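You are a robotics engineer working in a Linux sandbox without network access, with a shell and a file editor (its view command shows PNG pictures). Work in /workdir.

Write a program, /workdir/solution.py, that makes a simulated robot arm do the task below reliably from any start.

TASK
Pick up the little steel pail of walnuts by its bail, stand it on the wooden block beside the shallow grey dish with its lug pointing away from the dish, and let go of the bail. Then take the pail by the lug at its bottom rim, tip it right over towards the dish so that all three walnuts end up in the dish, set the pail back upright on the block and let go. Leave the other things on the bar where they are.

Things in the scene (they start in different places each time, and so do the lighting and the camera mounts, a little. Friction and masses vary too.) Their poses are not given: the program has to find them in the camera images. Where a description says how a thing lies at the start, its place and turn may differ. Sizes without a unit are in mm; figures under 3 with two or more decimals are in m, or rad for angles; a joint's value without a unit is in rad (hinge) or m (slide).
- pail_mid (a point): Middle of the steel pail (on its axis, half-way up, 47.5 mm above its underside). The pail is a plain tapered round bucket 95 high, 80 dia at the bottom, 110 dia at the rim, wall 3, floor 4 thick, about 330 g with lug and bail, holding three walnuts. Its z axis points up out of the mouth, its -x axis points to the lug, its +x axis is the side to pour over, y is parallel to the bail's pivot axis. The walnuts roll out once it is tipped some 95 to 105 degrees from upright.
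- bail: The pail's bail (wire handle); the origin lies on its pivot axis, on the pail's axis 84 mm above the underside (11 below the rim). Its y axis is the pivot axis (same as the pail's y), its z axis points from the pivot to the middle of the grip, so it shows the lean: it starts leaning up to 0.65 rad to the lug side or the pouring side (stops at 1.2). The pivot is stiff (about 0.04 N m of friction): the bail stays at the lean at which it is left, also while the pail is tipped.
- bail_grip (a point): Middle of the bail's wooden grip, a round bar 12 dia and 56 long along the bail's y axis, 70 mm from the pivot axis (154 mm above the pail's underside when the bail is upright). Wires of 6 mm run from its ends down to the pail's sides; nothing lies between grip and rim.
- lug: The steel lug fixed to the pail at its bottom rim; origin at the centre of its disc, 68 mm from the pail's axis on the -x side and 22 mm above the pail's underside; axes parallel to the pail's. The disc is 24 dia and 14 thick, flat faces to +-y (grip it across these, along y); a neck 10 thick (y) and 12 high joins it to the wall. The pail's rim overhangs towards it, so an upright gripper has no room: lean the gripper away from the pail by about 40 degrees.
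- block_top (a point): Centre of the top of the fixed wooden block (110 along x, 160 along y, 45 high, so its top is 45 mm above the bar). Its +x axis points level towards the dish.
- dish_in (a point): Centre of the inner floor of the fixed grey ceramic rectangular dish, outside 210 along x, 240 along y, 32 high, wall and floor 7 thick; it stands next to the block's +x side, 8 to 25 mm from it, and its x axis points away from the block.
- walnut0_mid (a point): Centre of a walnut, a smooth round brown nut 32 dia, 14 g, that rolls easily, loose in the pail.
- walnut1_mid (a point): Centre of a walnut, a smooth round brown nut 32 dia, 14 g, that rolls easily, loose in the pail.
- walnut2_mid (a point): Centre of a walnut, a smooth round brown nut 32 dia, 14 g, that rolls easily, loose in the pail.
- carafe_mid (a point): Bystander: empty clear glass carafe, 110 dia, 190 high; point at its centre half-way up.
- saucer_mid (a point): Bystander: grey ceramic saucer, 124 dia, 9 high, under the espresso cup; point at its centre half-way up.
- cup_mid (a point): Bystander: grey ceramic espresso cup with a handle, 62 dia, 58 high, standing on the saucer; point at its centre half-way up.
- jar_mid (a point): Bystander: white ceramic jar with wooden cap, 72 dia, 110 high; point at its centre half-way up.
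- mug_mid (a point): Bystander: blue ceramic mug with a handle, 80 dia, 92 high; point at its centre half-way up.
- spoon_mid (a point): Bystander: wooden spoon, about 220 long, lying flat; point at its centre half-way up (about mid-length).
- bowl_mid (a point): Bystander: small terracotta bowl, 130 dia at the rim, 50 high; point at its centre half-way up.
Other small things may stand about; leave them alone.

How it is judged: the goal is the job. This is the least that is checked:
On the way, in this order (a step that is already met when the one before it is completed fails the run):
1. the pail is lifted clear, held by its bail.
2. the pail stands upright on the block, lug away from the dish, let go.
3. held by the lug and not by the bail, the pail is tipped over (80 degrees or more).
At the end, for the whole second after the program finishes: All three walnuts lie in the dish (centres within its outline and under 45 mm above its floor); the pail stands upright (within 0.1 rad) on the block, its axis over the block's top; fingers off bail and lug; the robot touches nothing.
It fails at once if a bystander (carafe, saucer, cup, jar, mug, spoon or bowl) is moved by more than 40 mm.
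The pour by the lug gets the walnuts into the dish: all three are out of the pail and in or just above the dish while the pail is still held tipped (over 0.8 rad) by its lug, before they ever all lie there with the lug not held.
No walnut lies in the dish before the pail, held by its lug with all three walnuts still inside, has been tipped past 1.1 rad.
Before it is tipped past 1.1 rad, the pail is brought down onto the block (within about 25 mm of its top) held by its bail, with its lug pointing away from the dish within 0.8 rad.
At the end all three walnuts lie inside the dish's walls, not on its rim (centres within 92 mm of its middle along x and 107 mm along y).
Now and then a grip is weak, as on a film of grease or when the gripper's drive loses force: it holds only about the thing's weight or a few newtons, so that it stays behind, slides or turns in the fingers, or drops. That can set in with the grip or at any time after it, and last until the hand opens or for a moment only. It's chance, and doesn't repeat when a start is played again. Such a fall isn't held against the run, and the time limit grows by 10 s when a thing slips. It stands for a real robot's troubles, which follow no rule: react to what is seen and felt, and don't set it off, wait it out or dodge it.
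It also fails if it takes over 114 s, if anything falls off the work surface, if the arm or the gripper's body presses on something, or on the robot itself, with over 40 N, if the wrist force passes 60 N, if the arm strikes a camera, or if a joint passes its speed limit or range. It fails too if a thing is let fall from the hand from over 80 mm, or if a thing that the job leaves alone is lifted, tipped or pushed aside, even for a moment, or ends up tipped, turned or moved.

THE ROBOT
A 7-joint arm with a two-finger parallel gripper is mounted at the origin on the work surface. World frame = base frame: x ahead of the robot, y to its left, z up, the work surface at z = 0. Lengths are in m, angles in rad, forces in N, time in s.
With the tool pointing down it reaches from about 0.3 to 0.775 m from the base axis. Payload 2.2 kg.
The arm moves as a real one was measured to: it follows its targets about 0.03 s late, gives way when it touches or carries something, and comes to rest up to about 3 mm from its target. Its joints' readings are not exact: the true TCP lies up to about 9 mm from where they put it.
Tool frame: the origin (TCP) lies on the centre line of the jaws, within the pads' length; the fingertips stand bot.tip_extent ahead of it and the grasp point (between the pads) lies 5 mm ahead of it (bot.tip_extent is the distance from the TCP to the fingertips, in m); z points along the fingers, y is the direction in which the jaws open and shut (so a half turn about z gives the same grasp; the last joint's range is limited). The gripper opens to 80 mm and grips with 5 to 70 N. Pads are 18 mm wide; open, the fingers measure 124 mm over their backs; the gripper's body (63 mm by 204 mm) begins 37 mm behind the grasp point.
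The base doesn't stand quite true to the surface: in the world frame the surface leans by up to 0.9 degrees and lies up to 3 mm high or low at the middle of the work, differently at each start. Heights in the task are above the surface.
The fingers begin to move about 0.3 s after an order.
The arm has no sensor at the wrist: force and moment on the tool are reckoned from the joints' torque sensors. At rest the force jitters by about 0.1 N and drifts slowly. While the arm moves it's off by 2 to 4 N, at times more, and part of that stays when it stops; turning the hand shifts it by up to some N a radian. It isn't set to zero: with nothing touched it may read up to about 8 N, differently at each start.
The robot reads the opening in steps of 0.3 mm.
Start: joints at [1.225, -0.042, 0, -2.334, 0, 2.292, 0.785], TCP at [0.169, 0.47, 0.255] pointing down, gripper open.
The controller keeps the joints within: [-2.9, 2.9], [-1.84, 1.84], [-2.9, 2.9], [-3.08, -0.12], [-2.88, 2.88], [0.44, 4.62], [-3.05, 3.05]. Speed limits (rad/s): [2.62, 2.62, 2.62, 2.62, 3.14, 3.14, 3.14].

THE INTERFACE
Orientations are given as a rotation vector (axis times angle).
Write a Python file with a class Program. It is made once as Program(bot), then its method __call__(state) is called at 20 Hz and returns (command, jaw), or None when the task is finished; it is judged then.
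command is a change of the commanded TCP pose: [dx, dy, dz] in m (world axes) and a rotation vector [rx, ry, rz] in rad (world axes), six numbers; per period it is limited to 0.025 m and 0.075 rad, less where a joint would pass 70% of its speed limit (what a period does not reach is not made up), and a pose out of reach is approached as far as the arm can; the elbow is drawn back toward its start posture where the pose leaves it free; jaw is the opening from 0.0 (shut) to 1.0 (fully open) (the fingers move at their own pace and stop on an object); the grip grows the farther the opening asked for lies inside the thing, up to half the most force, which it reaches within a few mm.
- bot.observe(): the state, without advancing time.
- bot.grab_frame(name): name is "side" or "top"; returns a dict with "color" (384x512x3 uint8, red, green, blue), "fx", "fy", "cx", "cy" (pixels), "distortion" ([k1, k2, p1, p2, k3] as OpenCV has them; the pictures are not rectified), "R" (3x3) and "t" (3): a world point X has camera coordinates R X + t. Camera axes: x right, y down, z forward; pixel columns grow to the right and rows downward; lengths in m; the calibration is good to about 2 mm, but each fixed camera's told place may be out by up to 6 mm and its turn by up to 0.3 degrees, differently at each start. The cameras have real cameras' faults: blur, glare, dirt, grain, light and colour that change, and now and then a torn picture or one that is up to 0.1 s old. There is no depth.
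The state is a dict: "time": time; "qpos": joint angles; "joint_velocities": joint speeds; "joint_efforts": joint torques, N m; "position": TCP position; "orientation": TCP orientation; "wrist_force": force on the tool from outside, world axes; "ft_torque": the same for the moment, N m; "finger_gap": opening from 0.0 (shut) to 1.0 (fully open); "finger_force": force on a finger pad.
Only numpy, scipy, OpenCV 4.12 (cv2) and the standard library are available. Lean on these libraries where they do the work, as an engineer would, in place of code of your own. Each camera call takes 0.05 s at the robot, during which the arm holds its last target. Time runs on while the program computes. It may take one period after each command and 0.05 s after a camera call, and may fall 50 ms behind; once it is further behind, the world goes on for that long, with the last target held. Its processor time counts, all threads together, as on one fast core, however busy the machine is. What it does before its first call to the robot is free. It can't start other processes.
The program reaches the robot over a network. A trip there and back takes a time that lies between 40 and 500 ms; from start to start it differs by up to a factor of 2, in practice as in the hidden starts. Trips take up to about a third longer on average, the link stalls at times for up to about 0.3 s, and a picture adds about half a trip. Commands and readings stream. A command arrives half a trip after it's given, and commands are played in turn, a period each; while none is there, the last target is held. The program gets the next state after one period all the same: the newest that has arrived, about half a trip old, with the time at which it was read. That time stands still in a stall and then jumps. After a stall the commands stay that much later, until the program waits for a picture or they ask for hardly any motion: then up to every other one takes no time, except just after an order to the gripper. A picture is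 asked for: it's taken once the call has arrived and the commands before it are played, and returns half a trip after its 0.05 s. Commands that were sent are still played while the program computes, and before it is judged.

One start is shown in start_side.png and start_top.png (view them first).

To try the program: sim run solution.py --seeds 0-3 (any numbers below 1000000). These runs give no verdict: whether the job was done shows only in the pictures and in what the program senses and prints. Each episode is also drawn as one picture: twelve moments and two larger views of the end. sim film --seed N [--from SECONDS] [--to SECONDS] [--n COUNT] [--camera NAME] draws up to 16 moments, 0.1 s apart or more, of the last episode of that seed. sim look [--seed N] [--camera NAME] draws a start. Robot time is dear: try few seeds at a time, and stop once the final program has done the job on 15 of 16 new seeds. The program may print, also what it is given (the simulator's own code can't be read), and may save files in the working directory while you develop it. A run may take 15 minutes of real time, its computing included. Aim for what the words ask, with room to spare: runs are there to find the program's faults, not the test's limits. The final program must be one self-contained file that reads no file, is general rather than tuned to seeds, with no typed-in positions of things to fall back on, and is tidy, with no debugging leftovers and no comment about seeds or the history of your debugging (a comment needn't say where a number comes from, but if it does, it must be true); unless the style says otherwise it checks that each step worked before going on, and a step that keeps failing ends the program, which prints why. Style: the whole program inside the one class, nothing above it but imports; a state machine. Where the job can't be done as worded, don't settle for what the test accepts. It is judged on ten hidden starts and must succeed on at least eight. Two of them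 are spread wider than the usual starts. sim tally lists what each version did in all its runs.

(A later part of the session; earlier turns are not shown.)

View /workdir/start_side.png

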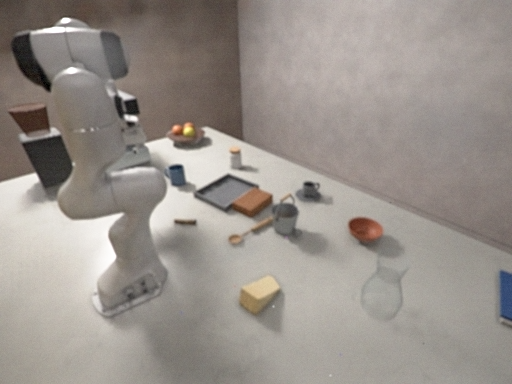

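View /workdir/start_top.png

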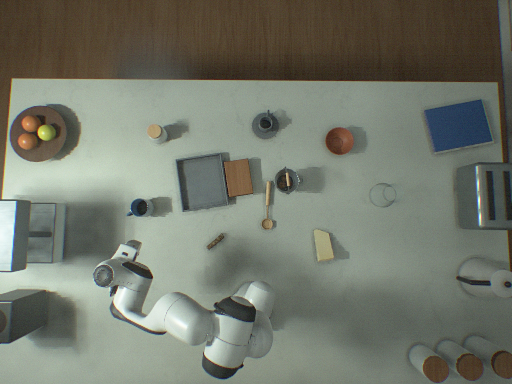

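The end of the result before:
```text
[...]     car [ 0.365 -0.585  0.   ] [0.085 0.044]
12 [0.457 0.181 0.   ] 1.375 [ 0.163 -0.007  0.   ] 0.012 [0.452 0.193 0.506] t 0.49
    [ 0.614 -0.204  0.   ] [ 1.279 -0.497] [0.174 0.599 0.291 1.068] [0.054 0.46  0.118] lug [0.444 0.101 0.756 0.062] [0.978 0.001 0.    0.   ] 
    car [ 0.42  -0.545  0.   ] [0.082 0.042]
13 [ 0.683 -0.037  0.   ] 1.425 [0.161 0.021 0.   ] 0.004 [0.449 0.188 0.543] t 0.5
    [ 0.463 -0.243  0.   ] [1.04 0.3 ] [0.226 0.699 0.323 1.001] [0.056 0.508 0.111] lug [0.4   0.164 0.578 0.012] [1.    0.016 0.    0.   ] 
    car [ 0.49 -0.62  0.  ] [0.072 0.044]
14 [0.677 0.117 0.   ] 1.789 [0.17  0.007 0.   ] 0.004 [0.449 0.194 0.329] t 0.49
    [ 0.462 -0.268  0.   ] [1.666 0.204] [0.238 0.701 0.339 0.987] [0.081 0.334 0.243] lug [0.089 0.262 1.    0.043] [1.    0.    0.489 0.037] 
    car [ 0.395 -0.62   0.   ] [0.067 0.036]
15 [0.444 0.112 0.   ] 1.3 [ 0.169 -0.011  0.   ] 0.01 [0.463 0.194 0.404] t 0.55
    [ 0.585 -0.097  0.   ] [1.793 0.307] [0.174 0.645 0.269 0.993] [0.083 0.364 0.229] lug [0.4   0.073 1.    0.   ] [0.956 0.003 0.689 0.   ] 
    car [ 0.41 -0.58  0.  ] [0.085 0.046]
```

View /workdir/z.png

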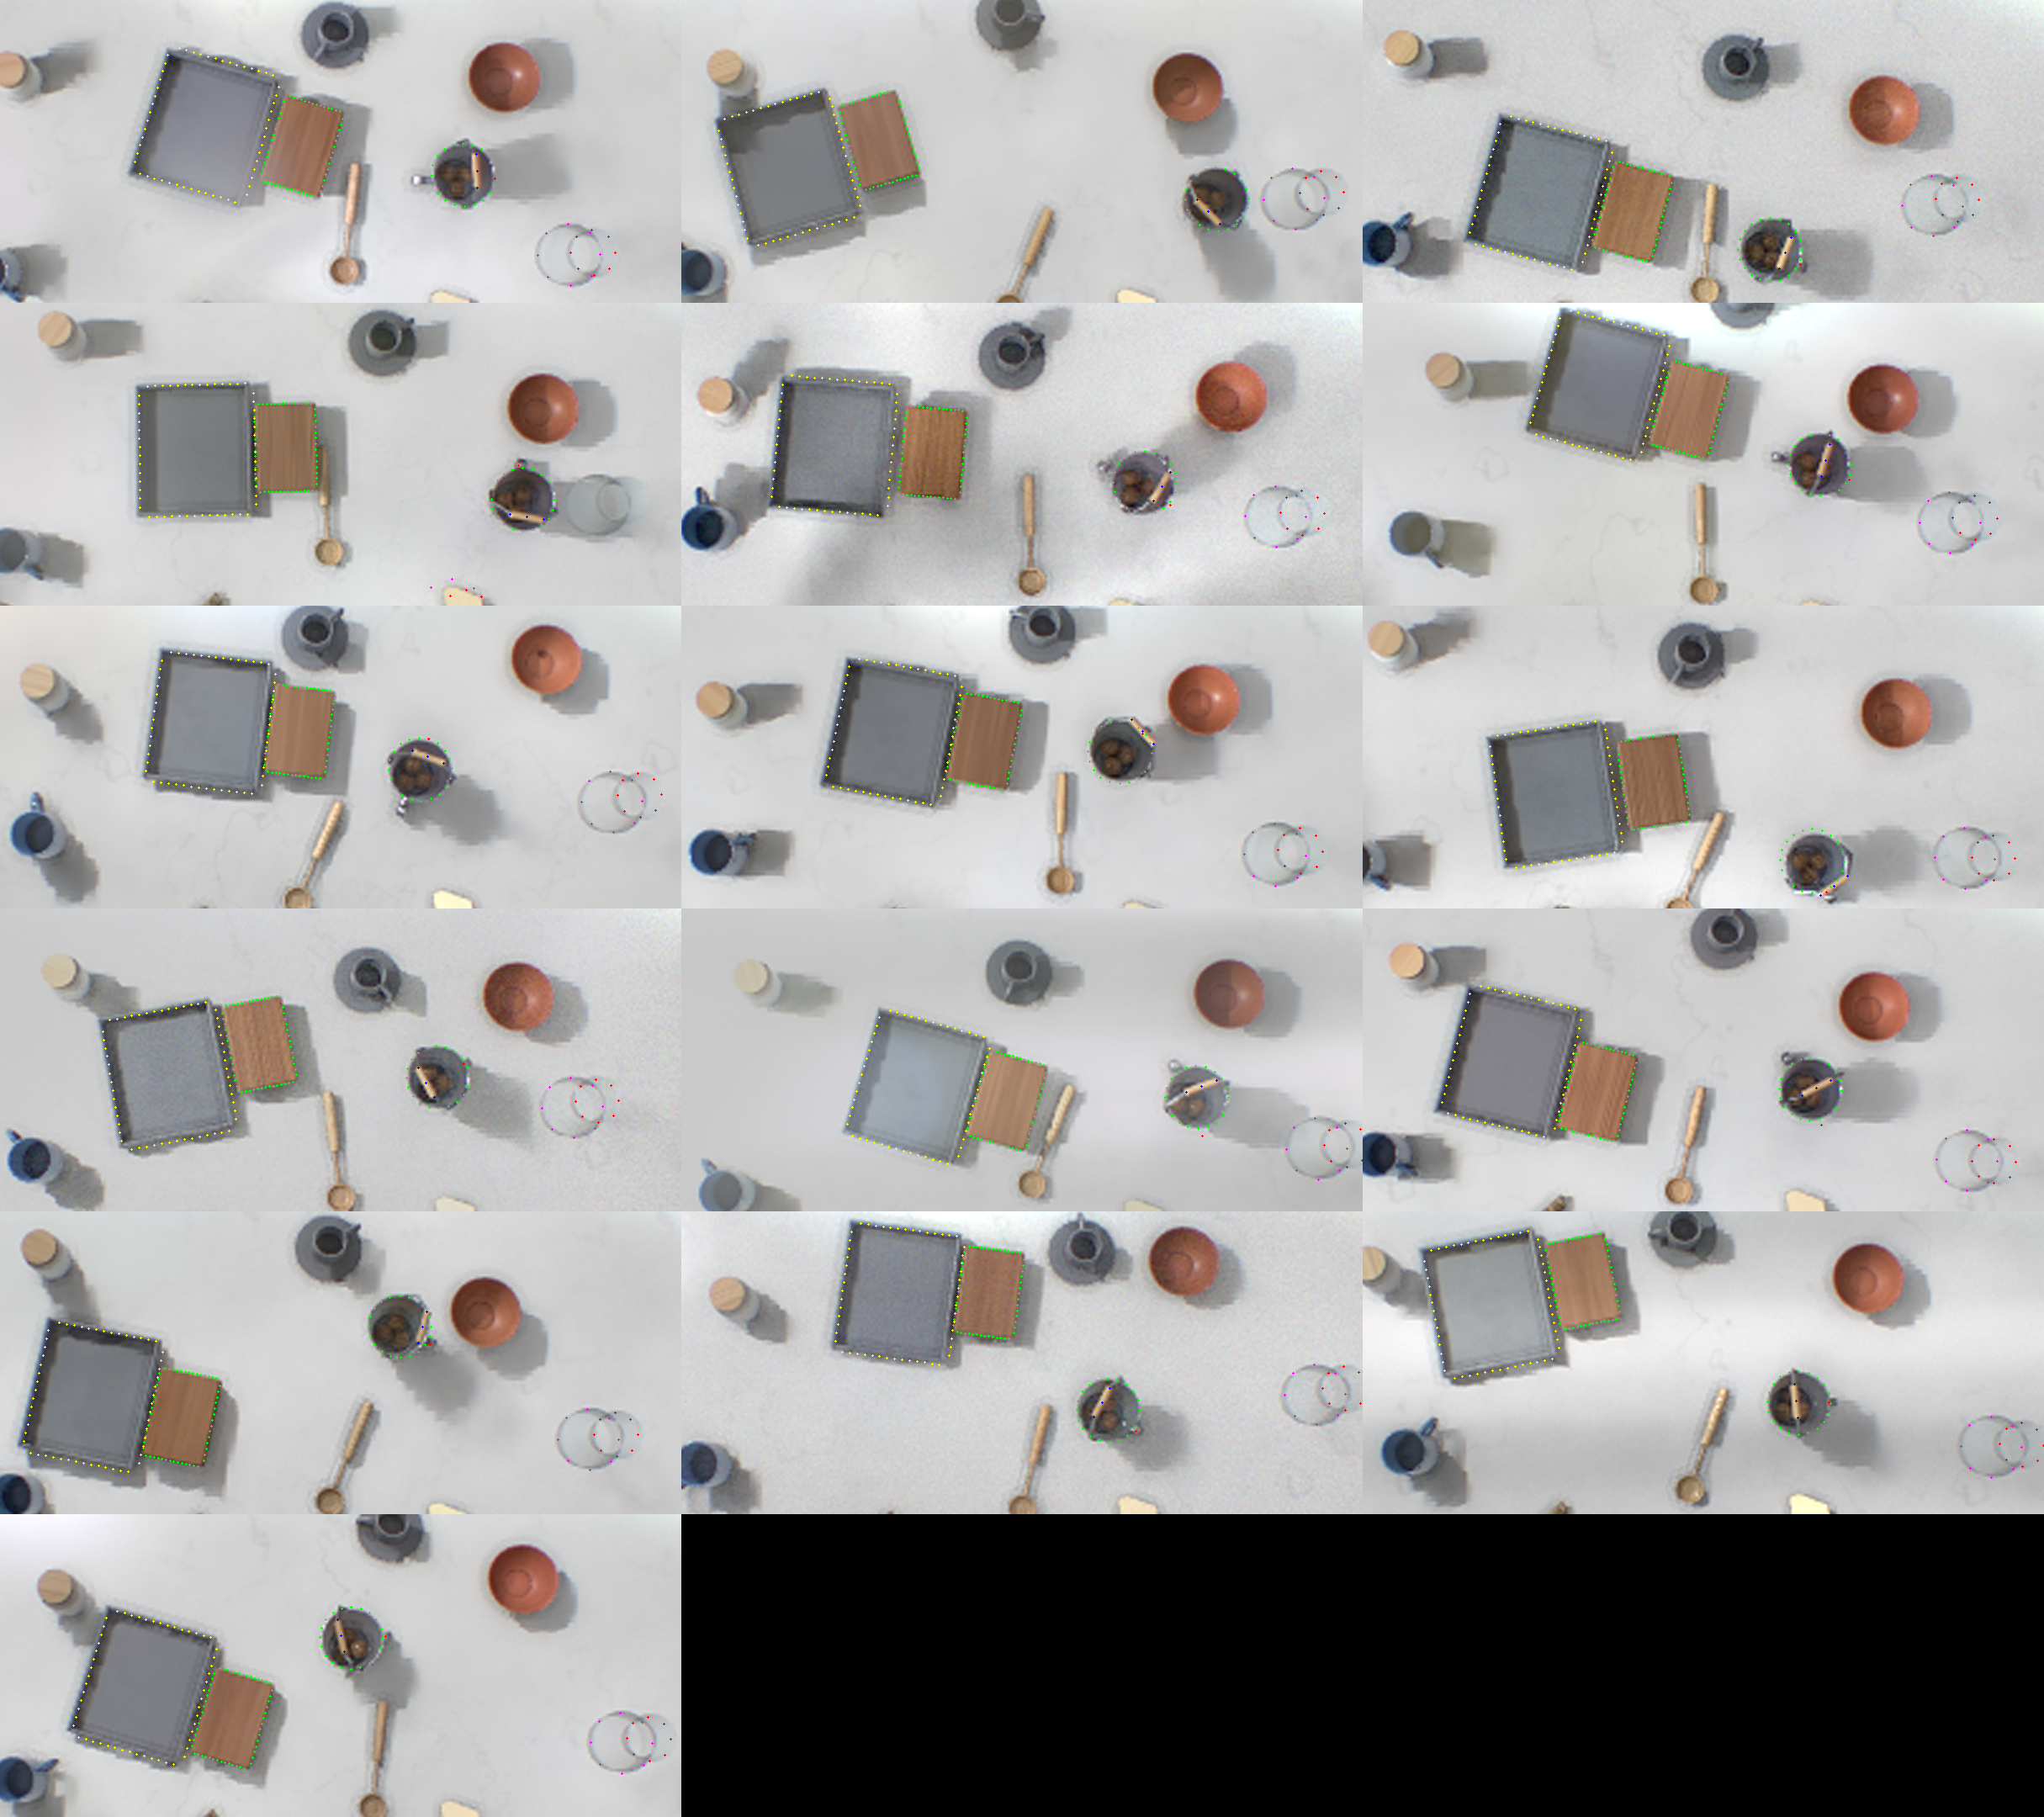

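```bash
cd /workdir; cat > solution.py <<'E'
import cv2
import numpy as np
from scipy import ndimage, optimize
from scipy.spatial.transform import Rotation


class Program:
    """Carries the pail to the block by its bail, then pours the walnuts out by its lug."""

    UP = np.array([0.0, 0.0, 1.0])
    LUG = np.array([-0.068, 0.0, 0.022])
    BLOCK_HEIGHT = 0.045
    HAND_LEAN = np.radians(40)
    PERIOD = 0.05
    MAX_GAP = 0.08

    def __init__(self, bot):
        cv2.setNumThreads(1)
        self.bot = bot
        self.now = bot.observe()
        self.position = np.array(self.now["position"])
        self.rotation = Rotation.from_rotvec(self.now["orientation"]).as_matrix()
        self.home = self.position, self.rotation
        self.home_joints = np.array(self.now["qpos"])
        self.jaw = 1.0
        self.offset = np.zeros(3)
        self.full_tilt = np.radians(122)
        self.visits = {}
        self.machine = self.run("survey")

    def __call__(self, state):
        self.now = state
        command = next(self.machine, None)
        return None if command is None else (command, self.jaw)

    def run(self, name):
        while name:
            self.visits[name] = self.visits.get(name, 0) + 1
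            if self.visits[name] > 4:
                print(f"Giving up: step '{name}' keeps failing.")
                return
            self.name = name
            name = yield from getattr(self, "state_" + name)()

    # ------------------------------------------------------------------ states

    def state_survey(self):
        yield from self.hold(0.05)
        top, side = self.look("top"), self.look("side")
        self.block, self.block_yaw = self.find_block(top)
        self.carafe = self.find_carafe(top)
        self.pail = self.find_pail(top, self.area(0.006, 0.0))
        self.pail = self.face_lug(self.pail, (top, side))
        self.plan = self.plan_pour()
        print(self.block, self.block_yaw, self.pail, self.carafe, self.plan)
        return "touch_block"

    def state_touch_block(self):
        above = self.block + self.UP * (self.BLOCK_HEIGHT + self.bot.tip_extent)
        hand = self.hand(self.block_yaw - np.pi / 2 + np.pi / 2)
        self.jaw = 0.0
        yield from self.glide(above + self.UP * 0.12, hand, speed=0.3)
        yield from self.glide(above + self.UP * 0.02)
        yield from self.settle()
        if not (yield from self.press(0.04, 5.0)):
            return "touch_block"
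        self.offset[2] = self.now["position"][2] - above[2]
        print("dz", self.offset)
        yield from self.glide(self.block + self.UP * 0.2, speed=0.2)
        return "grasp_bail"

    def state_grasp_bail(self):
        foot, yaw, lean = self.pail
        hand, self.carry_turn = self.plan_bail_grasp()
        grip = foot + self.offset + self.grip_point(yaw, lean)
        self.jaw = 0.8
        yield from self.swing(grip + self.UP * 0.09, hand)
        yield from self.glide(grip - hand[:, 2] * 0.03)
        yield from self.glide(grip)
        yield from self.settle()
        yield from self.set_gap(0.016)
        arc = [foot + self.offset + self.grip_point(yaw, lean * (1 - s)) for s in self.ramp(abs(lean) / 0.6)]
        for point in arc:
            yield self.step(point, hand)
        yield from self.settle()
        yield from self.set_gap(0.0)
        print("bail gap", self.gap, self.now["finger_force"])
        return "carry"

    def state_carry(self):
        shift, skew, _ = self.plan
        yield from self.glide(self.position + self.UP * 0.08, speed=0.08)
        stand = self.block + self.turn("z", self.block_yaw) @ [0, shift, self.BLOCK_HEIGHT]
        goal = stand + self.offset + self.grip_point(0.0, 0.0)
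        yield from self.swing(goal + self.UP * 0.035, self.turn("z", self.carry_turn) @ self.rotation, speed=0.16, spin=0.9)
        yield from self.glide(goal + self.UP * 0.015)
        yield from self.settle()
        ok = yield from self.press(0.03, 5.0)
        print("down", ok, self.now["position"] - goal, self.gap)
        self.released_at = np.array(self.now["position"])
        yield from self.set_gap(0.06)
        yield from self.glide(self.position - self.rotation[:, 2] * 0.05)
        return "inspect"

    def state_inspect(self):
        yield from self.stand_back()
        top = self.look("top")
        foot, yaw, lean = self.face_lug(self.find_pail(top, self.near_block()), (top,))
        axis = self.turn("z", self.block_yaw + self.plan[1])[:, 0]
        error = self.released_at - (foot + self.offset + self.grip_point(yaw, lean))
        self.offset += axis * (error @ axis)
        print("placed", (foot - self.block) @ self.turn("z", self.block_yaw), yaw - self.block_yaw - self.plan[1], lean, error @ self.turn("z", self.block_yaw))
        self.pail = foot, self.block_yaw + self.plan[1], lean
        return "grasp_lug"

    def state_grasp_lug(self):
        foot, yaw, lean = self.pail
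        hand = self.hand(yaw, self.HAND_LEAN)
        goal = foot + self.offset + self.turn("z", yaw) @ self.LUG - hand[:, 2] * 0.004
        self.jaw = 0.8
        yield from self.glide(goal - hand[:, 2] * 0.05, hand, speed=0.15)
        yield from self.glide(goal, speed=0.06)
        yield from self.settle()
        yield from self.set_gap(0.0)
        print("lug gap", self.gap, self.now["finger_force"])
        return "pour"

    def state_pour(self):
        path = self.pour_path(self.pail, self.plan[2], self.full_tilt * self.ramp(5.0))
        start = self.position
        yield from self.glide(path[0][0] + self.offset, speed=0.02)
        for point, hand in path:
            yield self.step(point + self.offset, hand)
        yield from self.hold(1.2)
        print("tipped", self.gap, self.now["position"] - self.position, self.now["qpos"], self.follow(path[::8])[-1])
        for point, hand in path[::-1]:
            yield self.step(point + self.offset, hand)
        yield from self.glide(start, speed=0.02)
        yield from self.hold(0.4)
        print("back", self.gap, self.now["position"] - self.position)
        yield from self.set_gap(0.06)
        yield from self.glide(self.position - self.rotation[:, 2] * 0.05)
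        return "verify"

    def state_verify(self):
        yield from self.stand_back()
        top = self.look("top")
        print(self.find_pail(top, self.near_block()))
        return None

    # ------------------------------------------------------------------ motion

    @property
    def gap(self):
        return self.now["finger_gap"] * self.MAX_GAP

    def step(self, position, rotation):
        """The command that takes the target to the given pose."""
        command = np.r_[position - self.position, Rotation.from_matrix(rotation @ self.rotation.T).as_rotvec()]
        self.position, self.rotation = position, rotation
        return command

    def ramp(self, seconds):
        """Smooth progress from 0 to 1, one value a period."""
        count = max(int(np.ceil(seconds / self.PERIOD)), 6)
        return (1 - np.cos(np.linspace(0, np.pi, count + 1)[1:])) / 2

    def hold(self, seconds):
        for _ in range(round(seconds / self.PERIOD)):
            yield np.zeros(6)

    def glide(self, position, rotation=None, speed=0.1, spin=0.8, yaw=0.0):
        """Move in a straight line; `yaw` is the part of the turn to be made about the vertical."""
        origin, first = self.position, self.rotation
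        rotation = first if rotation is None else rotation
        rest = Rotation.from_matrix(self.turn("z", -yaw) @ rotation @ first.T).as_rotvec()
        seconds = max(np.linalg.norm(position - origin) / speed, np.linalg.norm(rest + yaw * self.UP) / spin)
        for s in self.ramp(seconds):
            hand = self.turn("z", s * yaw) @ Rotation.from_rotvec(s * rest).as_matrix() @ first
            yield self.step(origin + s * (position - origin), hand)

    def swing(self, position, rotation, speed=0.25, spin=0.9):
        """Glide, turning the way round that keeps the last joint within its range."""
        yaw = self.heading(position, rotation) - self.heading(self.position, self.rotation)
        yield from self.glide(position, rotation, speed, spin, yaw)

    def come_to_rest(self):
        yield from self.hold(0.35)
        for _ in range(30):
            before = self.now["time"]
            yield np.zeros(6)
            if self.now["time"] > before and np.abs(self.now["joint_velocities"]).max() < 0.015:
                return

    def settle(self):
        """Wait for the arm and trim away what it falls short of its target."""
        for _ in range(3):
            yield from self.come_to_rest()
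            miss = self.position - self.now["position"]
            twist = (Rotation.from_matrix(self.rotation) * Rotation.from_rotvec(self.now["orientation"]).inv()).as_rotvec()
            if np.linalg.norm(miss) < 0.001 and np.linalg.norm(twist) < 0.015:
                return
            for _ in range(4):
                yield np.r_[miss, twist] / 4

    def press(self, depth, force):
        """Creep down until something pushes back; tells whether it did."""
        pushes = []
        for _ in range(int(depth / 0.0005)):
            yield self.step(self.position - self.UP * 0.0005, self.rotation)
            pushes.append(self.now["wrist_force"][2])
            if len(pushes) > 8 and pushes[-1] - np.median(pushes[-20:]) > force:
                yield self.step(np.r_[self.position[:2], self.now["position"][2]], self.rotation)
                yield from self.come_to_rest()
                return True
        return False

    def set_gap(self, gap):
        """Order an opening and wait until the fingers reach it or stop on something."""
        self.jaw = gap / self.MAX_GAP
        yield from self.hold(0.4)
        for _ in range(40):
            if abs(self.gap - gap) < 0.002 or (gap < self.gap and self.now["finger_force"] > 15):
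                break
            yield np.zeros(6)
        yield from self.hold(0.15)

    def stand_back(self):
        """Wait behind the block, out of the top camera's way."""
        spot = self.block + self.turn("z", self.block_yaw) @ [-0.17, 0.05, 0.24]
        yield from self.swing(spot, self.hand(self.block_yaw, 0.3), speed=0.15)
        yield from self.come_to_rest()

    # ---------------------------------------------------------------- planning

    @staticmethod
    def turn(axis, angle):
        return Rotation.from_euler(axis, angle).as_matrix()

    @staticmethod
    def wrap(angle):
        return (angle + np.pi) % (2 * np.pi) - np.pi

    def hand(self, yaw, lean=0.0):
        """Tool pointing down, its x axis along `yaw`, its fingers swung that way by `lean`."""
        return Rotation.from_euler("ZYX", [yaw, -lean, np.pi]).as_matrix()

    def twist(self, position, rotation):
        """Roughly the last joint's angle for a pose with the tool pointing down."""
        return self.wrap(np.arctan2(position[1], position[0]) + np.pi / 4 - np.arctan2(rotation[1, 0], rotation[0, 0]))

    def heading(self, position, rotation):
        """The tool's yaw, unwrapped as the last joint has it."""
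        return np.arctan2(position[1], position[0]) + np.pi / 4 - self.twist(position, rotation)

    @staticmethod
    def grip_point(yaw, lean):
        """Middle of the bail's grip, from the middle of the upright pail's underside."""
        out = 0.07 * np.sin(lean)
        return np.stack([out * np.cos(yaw), out * np.sin(yaw), 0.084 + 0.07 * np.cos(lean)], axis=-1)

    def plan_bail_grasp(self):
        """The hand's orientation on the bail, and the turn that points the lug away from the dish."""
        foot, yaw, lean = self.pail
        carry_turn = self.block_yaw + self.plan[1] - yaw
        neck = self.carafe + np.vstack([self.ring(0.03, z, 16) for z in (0.15, 0.17, 0.19)])
        neck = np.vstack([neck - foot - self.grip_point(yaw, a) for a in (0.0, lean)])

        def cost(hand):
            outside = np.abs(neck @ hand - [0, 0, -0.082]) - [0.032, 0.102, 0.05]
            room = outside.max(axis=1).min()
            final = self.turn("z", carry_turn) @ hand
            twists = np.abs([self.twist(foot, hand), self.twist(self.block, final)])
            turning = abs(self.heading(self.block, final) - self.heading(foot, hand))
            return (1000 * max(0.025 - room, 0) + 5 * np.arccos(min(-hand[2, 2], 1.0))
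                    + 50 * max(twists.max() - 2.7, 0) + turning)

        hands = [self.hand(yaw + side) @ self.turn("x", tilt)
                 for side in (-np.pi / 2, np.pi / 2) for tilt in np.linspace(-0.5, 0.5, 11)]
        return min(hands, key=cost), carry_turn

    def pour_path(self, pail, swivel, tilts):
        """Tool poses that roll the pail over its front edge, then the block's, just clear of both."""
        foot, yaw, lean = pail
        frame = self.turn("z", self.block_yaw)
        start = (foot - self.block) @ frame
        body = [self.ring(0.04 + 0.015 * s, 0.095 * s, 24) for s in np.linspace(0, 1, 30)]
        body = np.vstack(body + [self.grip_point(0.0, lean) + self.grid([0.006], [-0.03, 0.03], [0.004])]) - self.LUG
        flat = np.arctan2(0.095, 0.015)
        toe, edge = start + [0.04, 0, 0], np.array([0.055, start[1], self.BLOCK_HEIGHT])
        lugs, hands = [], []
        for tilt in tilts:
            lug = toe + self.turn("y", min(tilt, flat)) @ (self.LUG - [0.04, 0, 0])
            lug = edge + self.turn("y", max(tilt - flat, 0)) @ (lug - edge)
            share = (1 - np.cos(np.pi * min(tilt / 1.8, 1))) / 2
            lug += (1 - share) * (self.turn("z", yaw - self.block_yaw) @ self.LUG - self.LUG)
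            lug[0] += share * (0.005 - start[0])
            pose = self.turn("z", yaw - self.block_yaw + share * swivel) @ self.turn("y", tilt)
            points = body @ pose.T + lug
            ground = np.interp(points[:, 0], [0.058, 0.07, 0.09, 0.11], [self.BLOCK_HEIGHT, 0.032, 0.032, 0.009])
            lug[2] += (ground - points[:, 2]).max() + 0.007
            hands.append(frame @ pose @ self.hand(0.0, self.HAND_LEAN))
            lugs.append(self.block + frame @ lug - 0.004 * hands[-1][:, 2])
        return list(zip(lugs, hands))

    def plan_pour(self):
        """The least sideways shift, skew on the block and swivel while tipping that keep the pour in reach."""
        def strain(option):
            shift, skew, swivel = option
            foot = self.block + self.turn("z", self.block_yaw) @ [0, shift, self.BLOCK_HEIGHT]
            path = self.pour_path((foot, self.block_yaw + skew, 0.0), swivel, [0.0, 1.5, self.full_tilt + 0.1])
            return max(self.stretch(*pose) for pose in path)

        options = self.grid([0.0, 0.01, 0.02], np.linspace(-0.3, 0.3, 7), np.linspace(-0.3, 0.9, 9))
        options = options[np.argsort(np.abs(options) @ [8, 1.5, 1] + 5 * options[:, 1] ** 2)]
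        for option in options:
            if strain(option) < 0.685:
                return option
        return min(options, key=strain)

    @staticmethod
    def stretch(position, rotation):
        """Distance from shoulder to wrist for a tool pose; the straight arm spans 0.719 m."""
        flange = position - 0.2056 * rotation[:, 2] - [0, 0, 0.333]
        along = flange @ rotation[:, 2]
        return np.hypot(along, np.sqrt(flange @ flange - along ** 2) - 0.088)

    def follow(self, path):
        return [self.stretch(*p) for p in path]

    # ------------------------------------------------------------------ vision

    def look(self, camera, count=4):
        """A view with grain and torn frames voted out, its colours relative to the bar's."""
        frames = [self.bot.grab_frame(camera) for _ in range(count)]
        image = np.sort([f["color"] for f in frames], axis=0)[1:-1].mean(axis=0, dtype=np.float32) + 4
        small = cv2.resize(image, None, fx=0.25, fy=0.25, interpolation=cv2.INTER_AREA)
        bar = cv2.medianBlur(np.clip(small, 1, 255).astype(np.uint8), 31).astype(np.float32)
        bar = cv2.resize(cv2.GaussianBlur(bar, (0, 0), 3), image.shape[1::-1])
        return dict(frames[0], image=image / bar)

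    @staticmethod
    def project(view, points):
        cam = points @ view["R"].T + view["t"]
        x, y = cam[..., 0] / cam[..., 2], cam[..., 1] / cam[..., 2]
        if np.any(view["distortion"]):
            k1, k2, p1, p2, k3 = view["distortion"]
            r2 = x * x + y * y
            gain = 1 + r2 * (k1 + r2 * (k2 + r2 * k3))
            x, y = (x * gain + 2 * p1 * x * y + p2 * (r2 + 2 * x * x),
                    y * gain + 2 * p2 * x * y + p1 * (r2 + 2 * y * y))
        return np.stack([view["fx"] * x + view["cx"], view["fy"] * y + view["cy"]], axis=-1).astype(np.float32)

    def sample(self, view, image, points):
        pixels = self.project(view, points)
        values = cv2.remap(image, pixels.reshape(-1, pixels.shape[1 if pixels.ndim > 2 else 0], 2) if pixels.ndim < 4 else pixels.reshape(len(pixels), -1, 2), None, cv2.INTER_LINEAR, borderMode=cv2.BORDER_REPLICATE)
        return values.reshape(pixels.shape[:-1] + image.shape[2:])

    @staticmethod
    def grid(xs, ys, zs):
        return np.stack(np.meshgrid(xs, ys, zs, indexing="ij"), axis=-1).reshape(-1, 3)

    @staticmethod
    def ring(radius, z, count=40):
        angles = np.linspace(0, 2 * np.pi, count, endpoint=False)
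        return np.stack([radius * np.cos(angles), radius * np.sin(angles), np.full(count, z)], axis=-1)

    def area(self, step, z):
        """A level lattice over the part of the bar ahead of the arm."""
        xs, ys = np.arange(0.2, 0.85, step), np.arange(-0.72, 0.5, step)
        return self.grid(xs, ys, [z]).reshape(len(xs), len(ys), 3)

    def near_block(self):
        span = np.linspace(-0.06, 0.06, 31)
        return self.block + self.grid(span, span, [self.BLOCK_HEIGHT]).reshape(31, 31, 3)

    @staticmethod
    def peaks(score, places, count):
        tops = score == ndimage.maximum_filter(score, 7)
        return places[tops][np.argsort(-score[tops])[:count]]

    @staticmethod
    def climb(score, start, steps):
        options = dict(initial_simplex=np.vstack([start, start + np.diag(steps)]), xatol=2e-4, fatol=1e-4, maxfev=250)
        best = optimize.minimize(lambda v: -score(v), start, method="Nelder-Mead", options=options)
        return best.x, -best.fun

    def find_block(self, top):
        """The middle of the block's underside and the yaw that points to the dish."""
        image = top["image"]
        places = self.area(0.006, self.BLOCK_HEIGHT)
        warm = self.sample(top, np.clip(np.log(image[..., 0] / image[..., 2]), 0, 0.5), places)
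        cells = self.grid(*[np.arange(-20, 21) * 0.006] * 2, [0])
        yaws = np.arange(0, np.pi, np.pi / 24)
        scores = []
        for yaw in yaws:
            out = (np.abs(cells @ self.turn("z", yaw))[:, :2] - [0.055, 0.08]).max(axis=1)
            inside, around = out < 0, (out > 0.004) & (out < 0.02)
            scores.append(cv2.filter2D(warm, -1, (inside / inside.sum() - around / around.sum()).reshape(41, 41)))
        k, i, j = np.unravel_index(np.argmax(scores), np.shape(scores))

        red = cv2.GaussianBlur(image[..., 0] - image[..., 2], (0, 0), 0.6)
        along = np.linspace(-0.85, 0.85, 14)
        square = np.vstack([self.grid([-1, 1], along, [1]), self.grid(along, [-1, 1], [1])])
        bands = np.stack([square * [0.055 + d, 0.08 + d, self.BLOCK_HEIGHT] for d in (-0.0035, 0.0035)])

        def sharpness(v):
            inner, outer = self.sample(top, red, bands @ self.turn("z", v[2]).T + [v[0], v[1], 0])
            return (inner - outer).mean()

        (x, y, yaw), _ = self.climb(sharpness, np.r_[places[i, j, :2], yaws[k]], [0.004, 0.004, 0.06])
        middle = np.array([x, y, 0.0])
        dish = self.grid(np.linspace(0.09, 0.25, 9), np.linspace(-0.09, 0.09, 9), [0.007])
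        return middle, min((yaw, yaw - np.pi), key=lambda a: np.percentile(
            self.sample(top, image, dish @ self.turn("z", a).T + middle), 75))

    def find_carafe(self, top):
        """Where the carafe stands: from above, its belly and mouth show as thin dark circles."""
        grey = cv2.GaussianBlur(np.log(top["image"].mean(axis=2)), (0, 0), 0.6)
        lines = np.minimum(cv2.morphologyEx(grey, cv2.MORPH_BLACKHAT, np.ones((5, 5), np.uint8)), 0.08)
        radii = np.hypot(*np.mgrid[-20:21, -20:21]) * 0.004
        score = 0
        for radius, z, weight in ((0.054, 0.05, 2), (0.027, 0.185, 1)):
            off = np.abs(radii - radius)
            on, beside = off < 0.003, (off > 0.006) & (off < 0.013)
            plane = self.sample(top, lines, self.area(0.004, z))
            score = score + weight * cv2.filter2D(plane, -1, on / on.sum() - beside / beside.sum())
        clear = cv2.blur(self.sample(top, grey, self.area(0.004, 0.05)), (17, 17)) > -0.55
        return self.peaks(score * clear, self.area(0.004, 0.0), 1)[0]

    def rim_edges(self, top, image, feet):
        """Points on the outline of pails standing at `feet`, and how much darker it is inside them."""
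        eye = -top["R"].T @ top["t"]
        feet = feet[..., None, :]
        rays = self.ring(1.0, 0.0)
        rim = feet + self.UP * 0.095 + 0.055 * rays
        base = eye + (feet + 0.04 * rays - eye) * (1 - 0.095 / (eye[2] - feet[..., 2:]))
        edge = np.where(((base - rim) * rays).sum(axis=-1, keepdims=True) > 0, base, rim)
        jump = self.sample(top, image, edge + 0.004 * rays) - self.sample(top, image, edge - 0.004 * rays)
        return edge, np.tanh(np.maximum(jump, 0) / 0.25)

    def grip_score(self, top, wood, foot, yaw, lean):
        """How much the place of the bail's grip looks like a thin, light wooden bar."""
        across = np.stack([np.cos(yaw), np.sin(yaw), 0 * yaw], axis=-1)[..., None, :]
        line = (foot + self.grip_point(yaw, lean))[..., None, :] + np.linspace(-0.025, 0.025, 13)[:, None] * np.cross(self.UP, across)
        a, b, c, d = (self.sample(top, wood, line + o * across) for o in (-0.011, -0.0025, 0.0025, 0.011))
        ridge = (b + c - 0.7 * (a + d)) / 2
        return ridge.mean(axis=-1) - 0.5 * ridge.std(axis=-1)

    def find_pail(self, top, places):
        """The upright pail as (middle of its underside, yaw up to a half turn, lean of the bail)."""
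        image = top["image"]
        red = cv2.GaussianBlur(image[..., 0], (0, 0), 0.6)
        wood = image @ np.float32([0.8, 0.35, -1.0])
        yaws, leans, _ = self.grid(np.arange(0, np.pi, 0.08), np.arange(-1.2, 1.21, 0.05), [0]).T
        found = []
        for foot in self.peaks(self.rim_edges(top, red, places)[1].mean(axis=-1), places, 6):
            wall = np.median(self.sample(top, image, foot + self.ring(0.047, 0.095)), axis=0)
            if wall[0] > 1.4 * wall[2]:
                continue
            k = np.argmax(self.grip_score(top, wood, foot, yaws, leans))

            def match(v):
                spot = np.r_[v[:2], foot[2]]
                return self.rim_edges(top, red, spot)[1].mean() ** 2 * self.grip_score(top, wood, spot, *v[2:])

            found.append(self.climb(match, np.r_[foot[:2], yaws[k], leans[k]], [0.003, 0.003, 0.05, 0.04]))
        (x, y, yaw, lean), score = max(found, key=lambda f: f[1])
        self.scores = sorted(round(float(f[1]), 3) for f in found)
        return np.array([x, y, places[0, 0, 2]]), yaw, lean

    def lug_evidence(self, view, foot, yaw):
        """Positive if the lug's place stands out from what is on both sides, negative if it is bare."""
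        hull = cv2.convexHull(self.project(view, foot + np.vstack([self.ring(0.04, 0.0), self.ring(0.056, 0.095)])))
        disc = self.LUG + self.grid(np.linspace(-0.009, 0.009, 5), [-0.005, 0, 0.005], [-0.007, 0, 0.007])
        pixels = self.project(view, foot + disc @ self.turn("z", yaw).T)
        seen = np.array([cv2.pointPolygonTest(hull, p.tolist(), True) < -1.5 for p in pixels])
        if seen.sum() < 3:
            return 0.0
        pixels = pixels[seen]
        out = pixels.mean(axis=0) - hull[:, 0].mean(axis=0)
        aside = np.array([-out[1], out[0]]) / np.linalg.norm(out)
        aside *= np.ptp(pixels @ aside) + 3
        grey = np.log(view["image"].mean(axis=2))
        left, middle, right = (ndimage.map_coordinates(grey, (pixels + k * aside).T[::-1], order=1) for k in (-1, 0, 1))
        contrast = np.abs(middle - np.clip(middle, np.minimum(left, right), np.maximum(left, right))).mean()
        return seen.mean() * np.log((contrast + 0.004) / 0.025)

    def face_lug(self, pail, views):
        """Settle the half turn left open by find_pail."""
        foot, yaw, lean = pail
        vote = sum(self.lug_evidence(v, foot, yaw) - self.lug_evidence(v, foot, yaw + np.pi) for v in views)
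        self.vote = vote
        return pail if vote > 0 else (foot, yaw - np.pi, -lean)
E
cat > wrap.txt <<'E'


import pickle, time as _t
np.set_printoptions(precision=4, suppress=True, linewidth=170)
_P = Program
class _Bot:
    def __init__(s, bot, o): s.b = bot; s.o = o; s.tip_extent = bot.tip_extent; s.observe = bot.observe
    def grab_frame(s, n):
        f = s.b.grab_frame(n); s.o.frames.append((len(s.o.log), s.o.cur, n, f)); return f
class Program(_P):
    def __init__(s, bot):
        s.log = []; s.frames = []; s.cur = None
        s.fn = 'data/run_%d.pkl' % (_t.time() * 1000 % 1e9); print(s.fn)
        for k in dir(_P):
            if k.startswith('state_'): setattr(s, k, s._w(k, getattr(s, k)))
        super().__init__(_Bot(bot, s))
    def _w(s, k, f):
        def g():
            s.cur = k[6:]; print('[%.1f %s]' % (s.now['time'], s.cur), end=' ')
            r = yield from f()
            if s.cur in ('survey', 'locate', 'inspect', 'verify', 'touch_block'):
                p = getattr(s, 'pail', None)
                print('off', s.offset, 'pail', p and ((p[0] - s.block) @ s.turn('z', s.block_yaw), np.array([s.wrap(p[1] - s.block_yaw), p[2]])))
            return r
        return g
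    def __call__(s, st):
        try: r = super().__call__(st)
        except Exception:
            import traceback; print(traceback.format_exc()); r = None
        s.log.append((s.cur, st, s.position.copy(), s.jaw))
        if r is None or len(s.log) % 400 == 0: pickle.dump((s.log, s.frames), open(s.fn, 'wb'))
        return r
E
cat > go.sh <<'E'
cat solution.py wrap.txt > dev.py; sim run dev.py --seeds $1
E
cat > tv.py <<'E'
import pickle,glob,time,numpy as np
from solution import Program
np.set_printoptions(precision=3,suppress=True,linewidth=170)
class B:
    tip_extent=.0136
    def __init__(s,st,fr): s.st=st;s.fr=fr;s.i=0
    def observe(s): return s.st
    def grab_frame(s,n): s.i+=1; return s.fr[n][s.i%len(s.fr[n])]
if __name__=='__main__':
  for i,f in enumerate(sorted(glob.glob('data/cap_*.pkl'))):
    st,fr=pickle.load(open(f,'rb'));t=time.process_time()
    p=Program(B(st,fr));list(p.state_survey());h=p.plan_bail_grasp()[0];print('   ',i,p.scores[-2:],round(p.vote,2),'tilt',np.arccos(-h[2,2]).round(2),round(time.process_time()-t,2))
E
OMP_NUM_THREADS=1 python3 tv.py
```

```text
[ 0.566 -0.039  0.   ] 1.2781063735747555 (array([ 0.509, -0.318,  0.   ]), np.float64(-1.5734070890934813), np.float64(0.16437136582263975)) [ 0.368 -0.504  0.   ] [0. 0. 0.]
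    0 [0.042, 0.195] -4.0 tilt 0.0 0.41
[0.577 0.166 0.   ] 1.838116314880637 (array([ 0.454, -0.426,  0.   ]), np.float64(2.2850062421456885), np.float64(0.5581720421938969)) [ 0.456 -0.576  0.   ] [0. 0. 0.]
    1 [0.025, 0.206] 3.56 tilt 0.0 0.32
[0.453 0.018 0.   ] 1.3283311082344298 (array([ 0.386, -0.224,  0.   ]), np.float64(1.1932129896321144), np.float64(-0.2667491608364827)) [ 0.472 -0.524  0.   ] [0. 0. 0.]
    2 [0.032, 0.196] 0.89 tilt 0.0 0.33
[0.547 0.016 0.   ] 1.6148115018911198 (array([ 0.458, -0.4  ,  0.   ]), np.float64(2.992036712640296), np.float64(0.5033834472931717)) [ 0.456 -0.54   0.   ] [0. 0. 0.]
    3 [0.033, 0.182] 2.64 tilt 0.0 0.31
[0.563 0.047 0.   ] 1.4991398624410963 (array([ 0.507, -0.322,  0.   ]), np.float64(-2.08896743923071), np.float64(0.3072366758615662)) [ 0.452 -0.568  0.   ] [0. 0. 0.]
    4 [0.043, 0.144] -3.65 tilt 0.0 0.33
[ 0.641 -0.063  0.   ] 1.3131138243863756 (array([ 0.538, -0.292,  0.   ]), np.float64(-1.8490268641812349), np.float64(-0.00862805349469574)) [ 0.44  -0.532  0.   ] [0.01 0.   0.15]
    5 [0.058, 0.185] -2.38 tilt 0.0 0.32
[ 0.592 -0.032  0.   ] 1.4356598974456918 (array([ 0.513, -0.241,  0.   ]), np.float64(-0.4103236816978706), np.float64(0.23555886231559128)) [ 0.456 -0.584  0.   ] [0. 0. 0.]
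    6 [0.025, 0.161] -3.78 tilt 0.0 0.32
[ 0.584 -0.015  0.   ] 1.4021100014471766 (array([ 0.563, -0.253,  0.   ]), np.float64(2.3240213477185474), np.float64(-0.6376119680898891)) [ 0.396 -0.532  0.   ] [0. 0. 0.]
    7 [0.041, 0.173] 3.9 tilt 0.0 0.38
[ 0.51  -0.026  0.   ] 1.7348271922587983 (array([ 0.367, -0.311,  0.   ]), np.float64(0.5801810406754278), np.float64(-0.601754967907894)) [ 0.388 -0.592  0.   ] [0. 0. 0.]
    8 [0.032, 0.099] 0.67 tilt 0.0 0.3
[0.596 0.044 0.   ] 1.7330646412368158 (array([ 0.522, -0.268,  0.   ]), np.float64(2.0407412537840024), np.float64(0.46336511955361204)) [ 0.468 -0.516  0.   ] [0. 0. 0.]
    9 [0.028, 0.163] 1.82 tilt 0.0 0.32
[ 0.476 -0.059  0.   ] 1.2886131625589665 (array([ 0.475, -0.39 ,  0.   ]), np.float64(-2.772281089166799), np.float64(-0.18649548882505196)) [ 0.388 -0.616  0.   ] [0. 0. 0.]
    10 [0.031, 0.139] -3.91 tilt 0.0 0.33
[0.473 0.079 0.   ] 1.3547475960640725 (array([ 0.484, -0.298,  0.   ]), np.float64(-2.6326448881586293), np.float64(0.02797117673184941)) [ 0.364 -0.588  0.   ] [0. 0. 0.]
    11 [0.03, 0.16] -4.01 tilt 0.0 0.31
[0.458 0.181 0.   ] 1.3768620855996132 (array([ 0.616, -0.202,  0.   ]), np.float64(1.2779617885901695), np.float64(-0.5309673584653789)) [ 0.424 -0.548  0.   ] [0.   0.   0.15]
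    12 [0.032, 0.12] 3.33 tilt 0.0 0.32
[ 0.682 -0.038  0.   ] 1.4312075758715563 (array([ 0.463, -0.243,  0.   ]), np.float64(1.053037277922623), np.float64(0.306359669599829)) [ 0.488 -0.62   0.   ] [0.  0.  0.3]
    13 [0.033, 0.157] 0.78 tilt 0.0 0.34
[0.677 0.117 0.   ] 1.7888982341489585 (array([ 0.462, -0.268,  0.   ]), np.float64(1.6814646096908068), np.float64(0.21212127791767543)) [ 0.396 -0.624  0.   ] [0.01 0.   0.  ]
    14 [0.035, 0.164] 2.32 tilt 0.0 0.37
[0.444 0.112 0.   ] 1.2978299634444252 (array([ 0.583, -0.099,  0.   ]), np.float64(1.7890916052573473), np.float64(0.3356618277463977)) [ 0.412 -0.58   0.   ] [0. 0. 0.]
    15 [0.041, 0.109] 1.01 tilt 0.0 0.33
```

```bash
cd /workdir; time sh go.sh 0-1; ls pics
```

```text
seed 0: ran (65.0 s, 0.6 s of it while the program computed)
  peaks (forces smoothed over 0.04 s; joint_speed as a share of its limit): {'wrist_N': 50.58, 'joint_speed': 0.39}
  printed:
    data/run_188299124.pkl
    [0.0 survey] [ 0.5662 -0.0385  0.    ] 1.2815569269452984 (array([ 0.5089, -0.3176,  0.    ]), np.float64(-1.5799957497137451), np.float64(0.16419137012898255)) [ 0.368 -0.504  0.   ] [0. 0. 0.]
    off [0. 0. 0.] pail (array([-0.2839, -0.0246,  0.    ]), array([-2.8616,  0.1642]))
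    [0.0 touch_block] dz [0.     0.     0.0083]
    off [0.     0.     0.0083] pail (array([-0.2839, -0.0246,  0.    ]), array([-2.8616,  0.1642]))
    [11.5 grasp_bail] bail gap 0.01101913043478261 34.92510952055454
    [20.3 carry] down True [0.0006 0.0002 0.0028] 0.01101913043478261
    [33.1 inspect] placed [-0.05   -0.0118  0.045 ] 0.017076125230053307 0.9452397893880715 [-0.0064  0.0103  0.0318]
    off [-0.0018 -0.0061  0.0083] pail (array([-0.05  , -0.0118,  0.045 ]), array([0.    , 0.9452]))
    [36.7 grasp_lug] lug gap 0.0005008695652173913 0.0
    [45.3 pour] tipped 0.0005008695652173913 [ 0.0001 -0.0002 -0.0007] [ 0.7057  1.0663 -0.4353 -1.1651 -0.6963  1.2276 -0.1027] 0.6754759107961157
    back 0.0005008695652173913 [ 0.0068 -0.0004  0.0268]
    [59.6 verify] (array([ 0.5862, -0.0832,  0.045 ]), np.float64(1.2232326057393748), np.float64(-0.15857703203490658))
    off [-0.0018 -0.0061  0.0083] pail (array([-0.05  , -0.0118,  0.045 ]), array([0.    , 0.9452]))
seed 1: ran (64.19 s, 0.58 s of it while the program computed)
  peaks (forces smoothed over 0.04 s; joint_speed as a share of its limit): {'wrist_N': 10.78, 'joint_speed': 0.65}
  printed:
    data/run_188299124.pkl
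    [0.0 survey] [0.5775 0.1663 0.    ] 1.838116314880637 (array([ 0.4545, -0.4264,  0.    ]), np.float64(2.2890616916417352), np.float64(0.5568003296443775)) [ 0.456 -0.576  0.   ] [0. 0. 0.]
    off [0. 0. 0.] pail (array([-0.5393,  0.2752,  0.    ]), array([0.4509, 0.5568]))
    [0.0 touch_block] dz [0.     0.     0.0055]
    off [0.     0.     0.0055] pail (array([-0.5393,  0.2752,  0.    ]), array([0.4509, 0.5568]))
    [10.5 grasp_bail] bail gap 0.01101913043478261 34.98858259990811
    [21.0 carry] down True [ 0.0006 -0.0004 -0.0012] 0.01101913043478261
    [34.6 inspect] placed [-0.0161  0.0029  0.045 ] -3.091319147441312 -0.4574201611012908 [-0.0153 -0.005   0.006 ]
    off [ 0.004  -0.0147  0.0055] pail (array([-0.0161,  0.0029,  0.045 ]), array([ 0.    , -0.4574]))
    [36.8 grasp_lug] lug gap 0.013773913043478261 34.99698221683502
    [44.1 pour] tipped 0.013773913043478261 [-0.0001 -0.0001 -0.0029] [ 1.1233  0.9363 -0.4386 -1.4895 -0.8131  1.4959 -0.0102] 0.6271813000273688
    back 0.013773913043478261 [-0.0005 -0.0004  0.0014]
    [58.4 verify] (array([0.5826, 0.1488, 0.045 ]), np.float64(1.8812420988750655), np.float64(0.23160034730077378))
    off [ 0.004  -0.0147  0.0055] pail (array([-0.0161,  0.0029,  0.045 ]), array([ 0.    , -0.4574]))
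seed 0 drawn, picture: /workdir/pics/film_18_0.png
seed 1 drawn, picture: /workdir/pics/film_18_1.png
2 run
film_18_0.png
film_18_1.png
look_1.png

real	0m49.109s
user	0m0.028s
sys	0m0.004s
```

View /workdir/pics/film_18_0.png

View /workdir/pics/film_18_1.png

```bash
cd /workdir; sim film --seed 0 --from 17 --to 34 --n 16; sim film --seed 0 --camera x; ls -la data/run*
```

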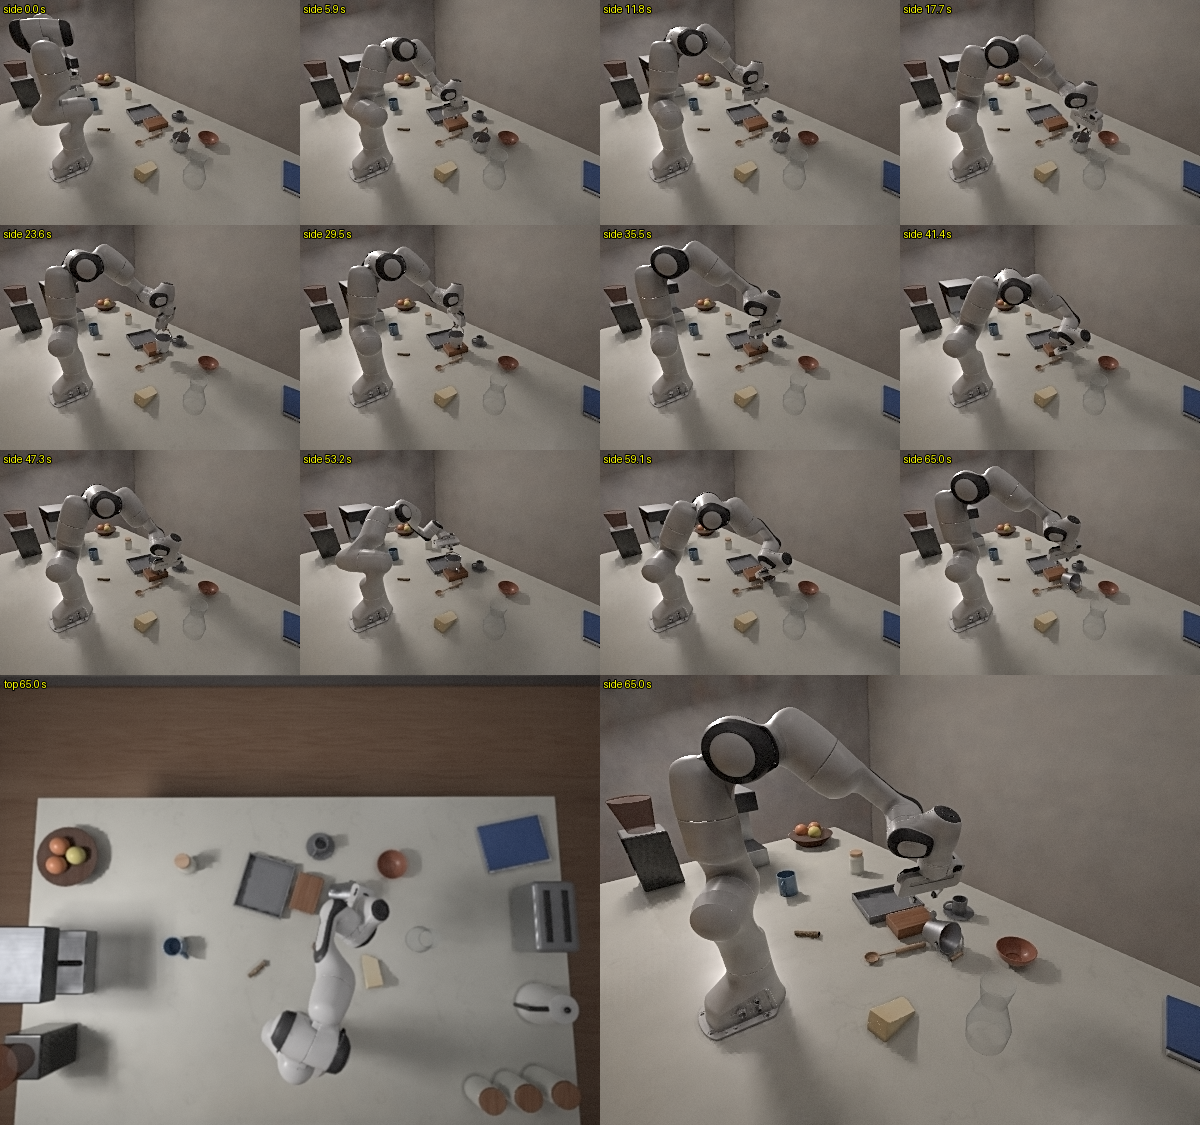

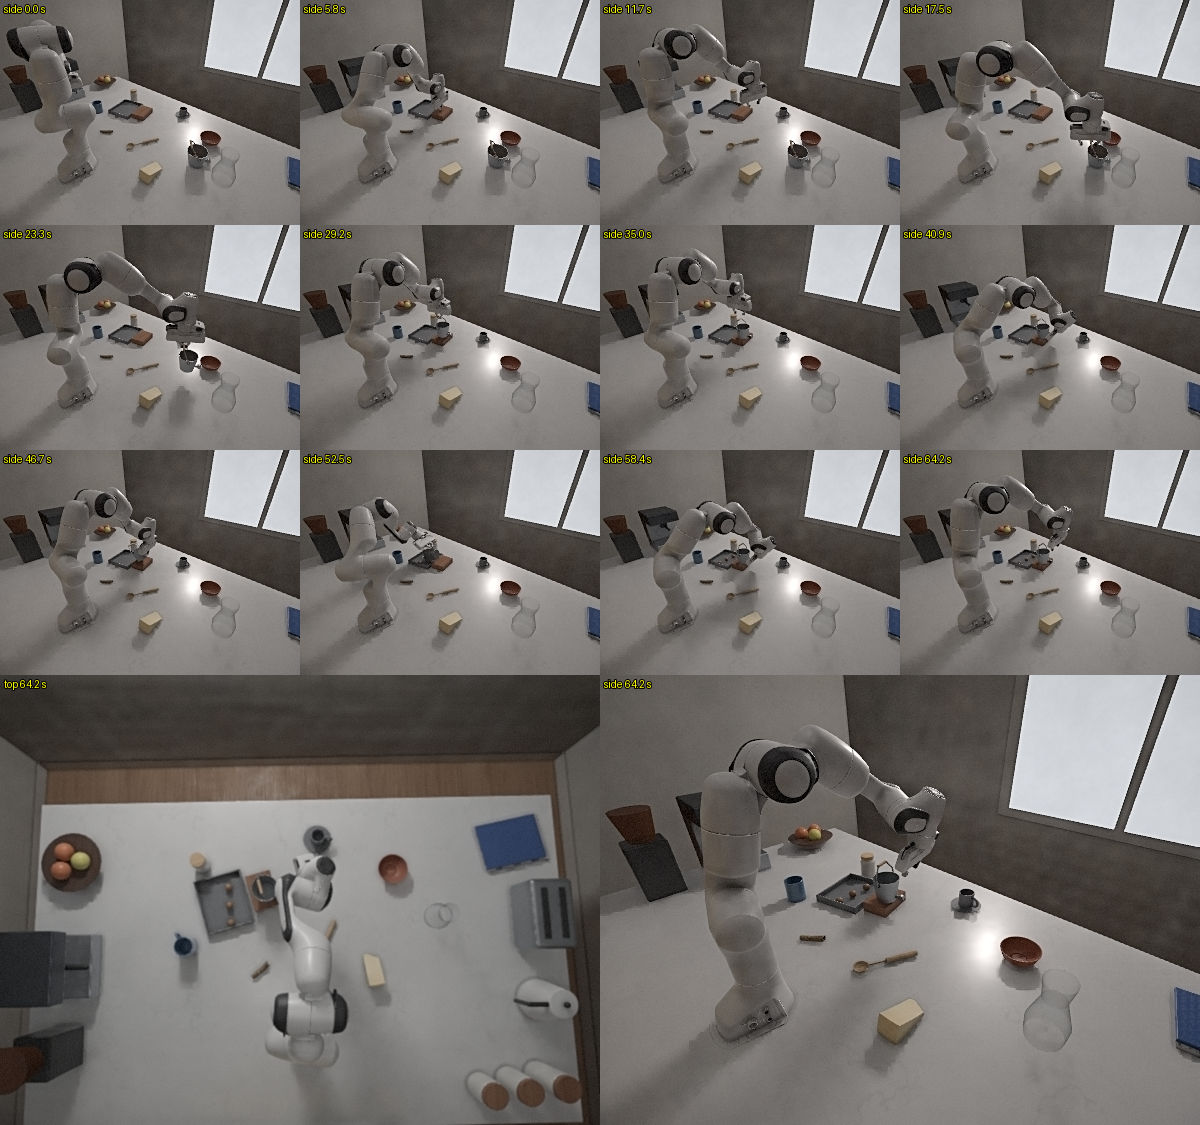

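```text
picture: /workdir/pics/part_0_0.png
-rw-r--r-- 1 agent agent 10139167 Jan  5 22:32 data/run_188299124.pkl
refused: cameras: side, top
```

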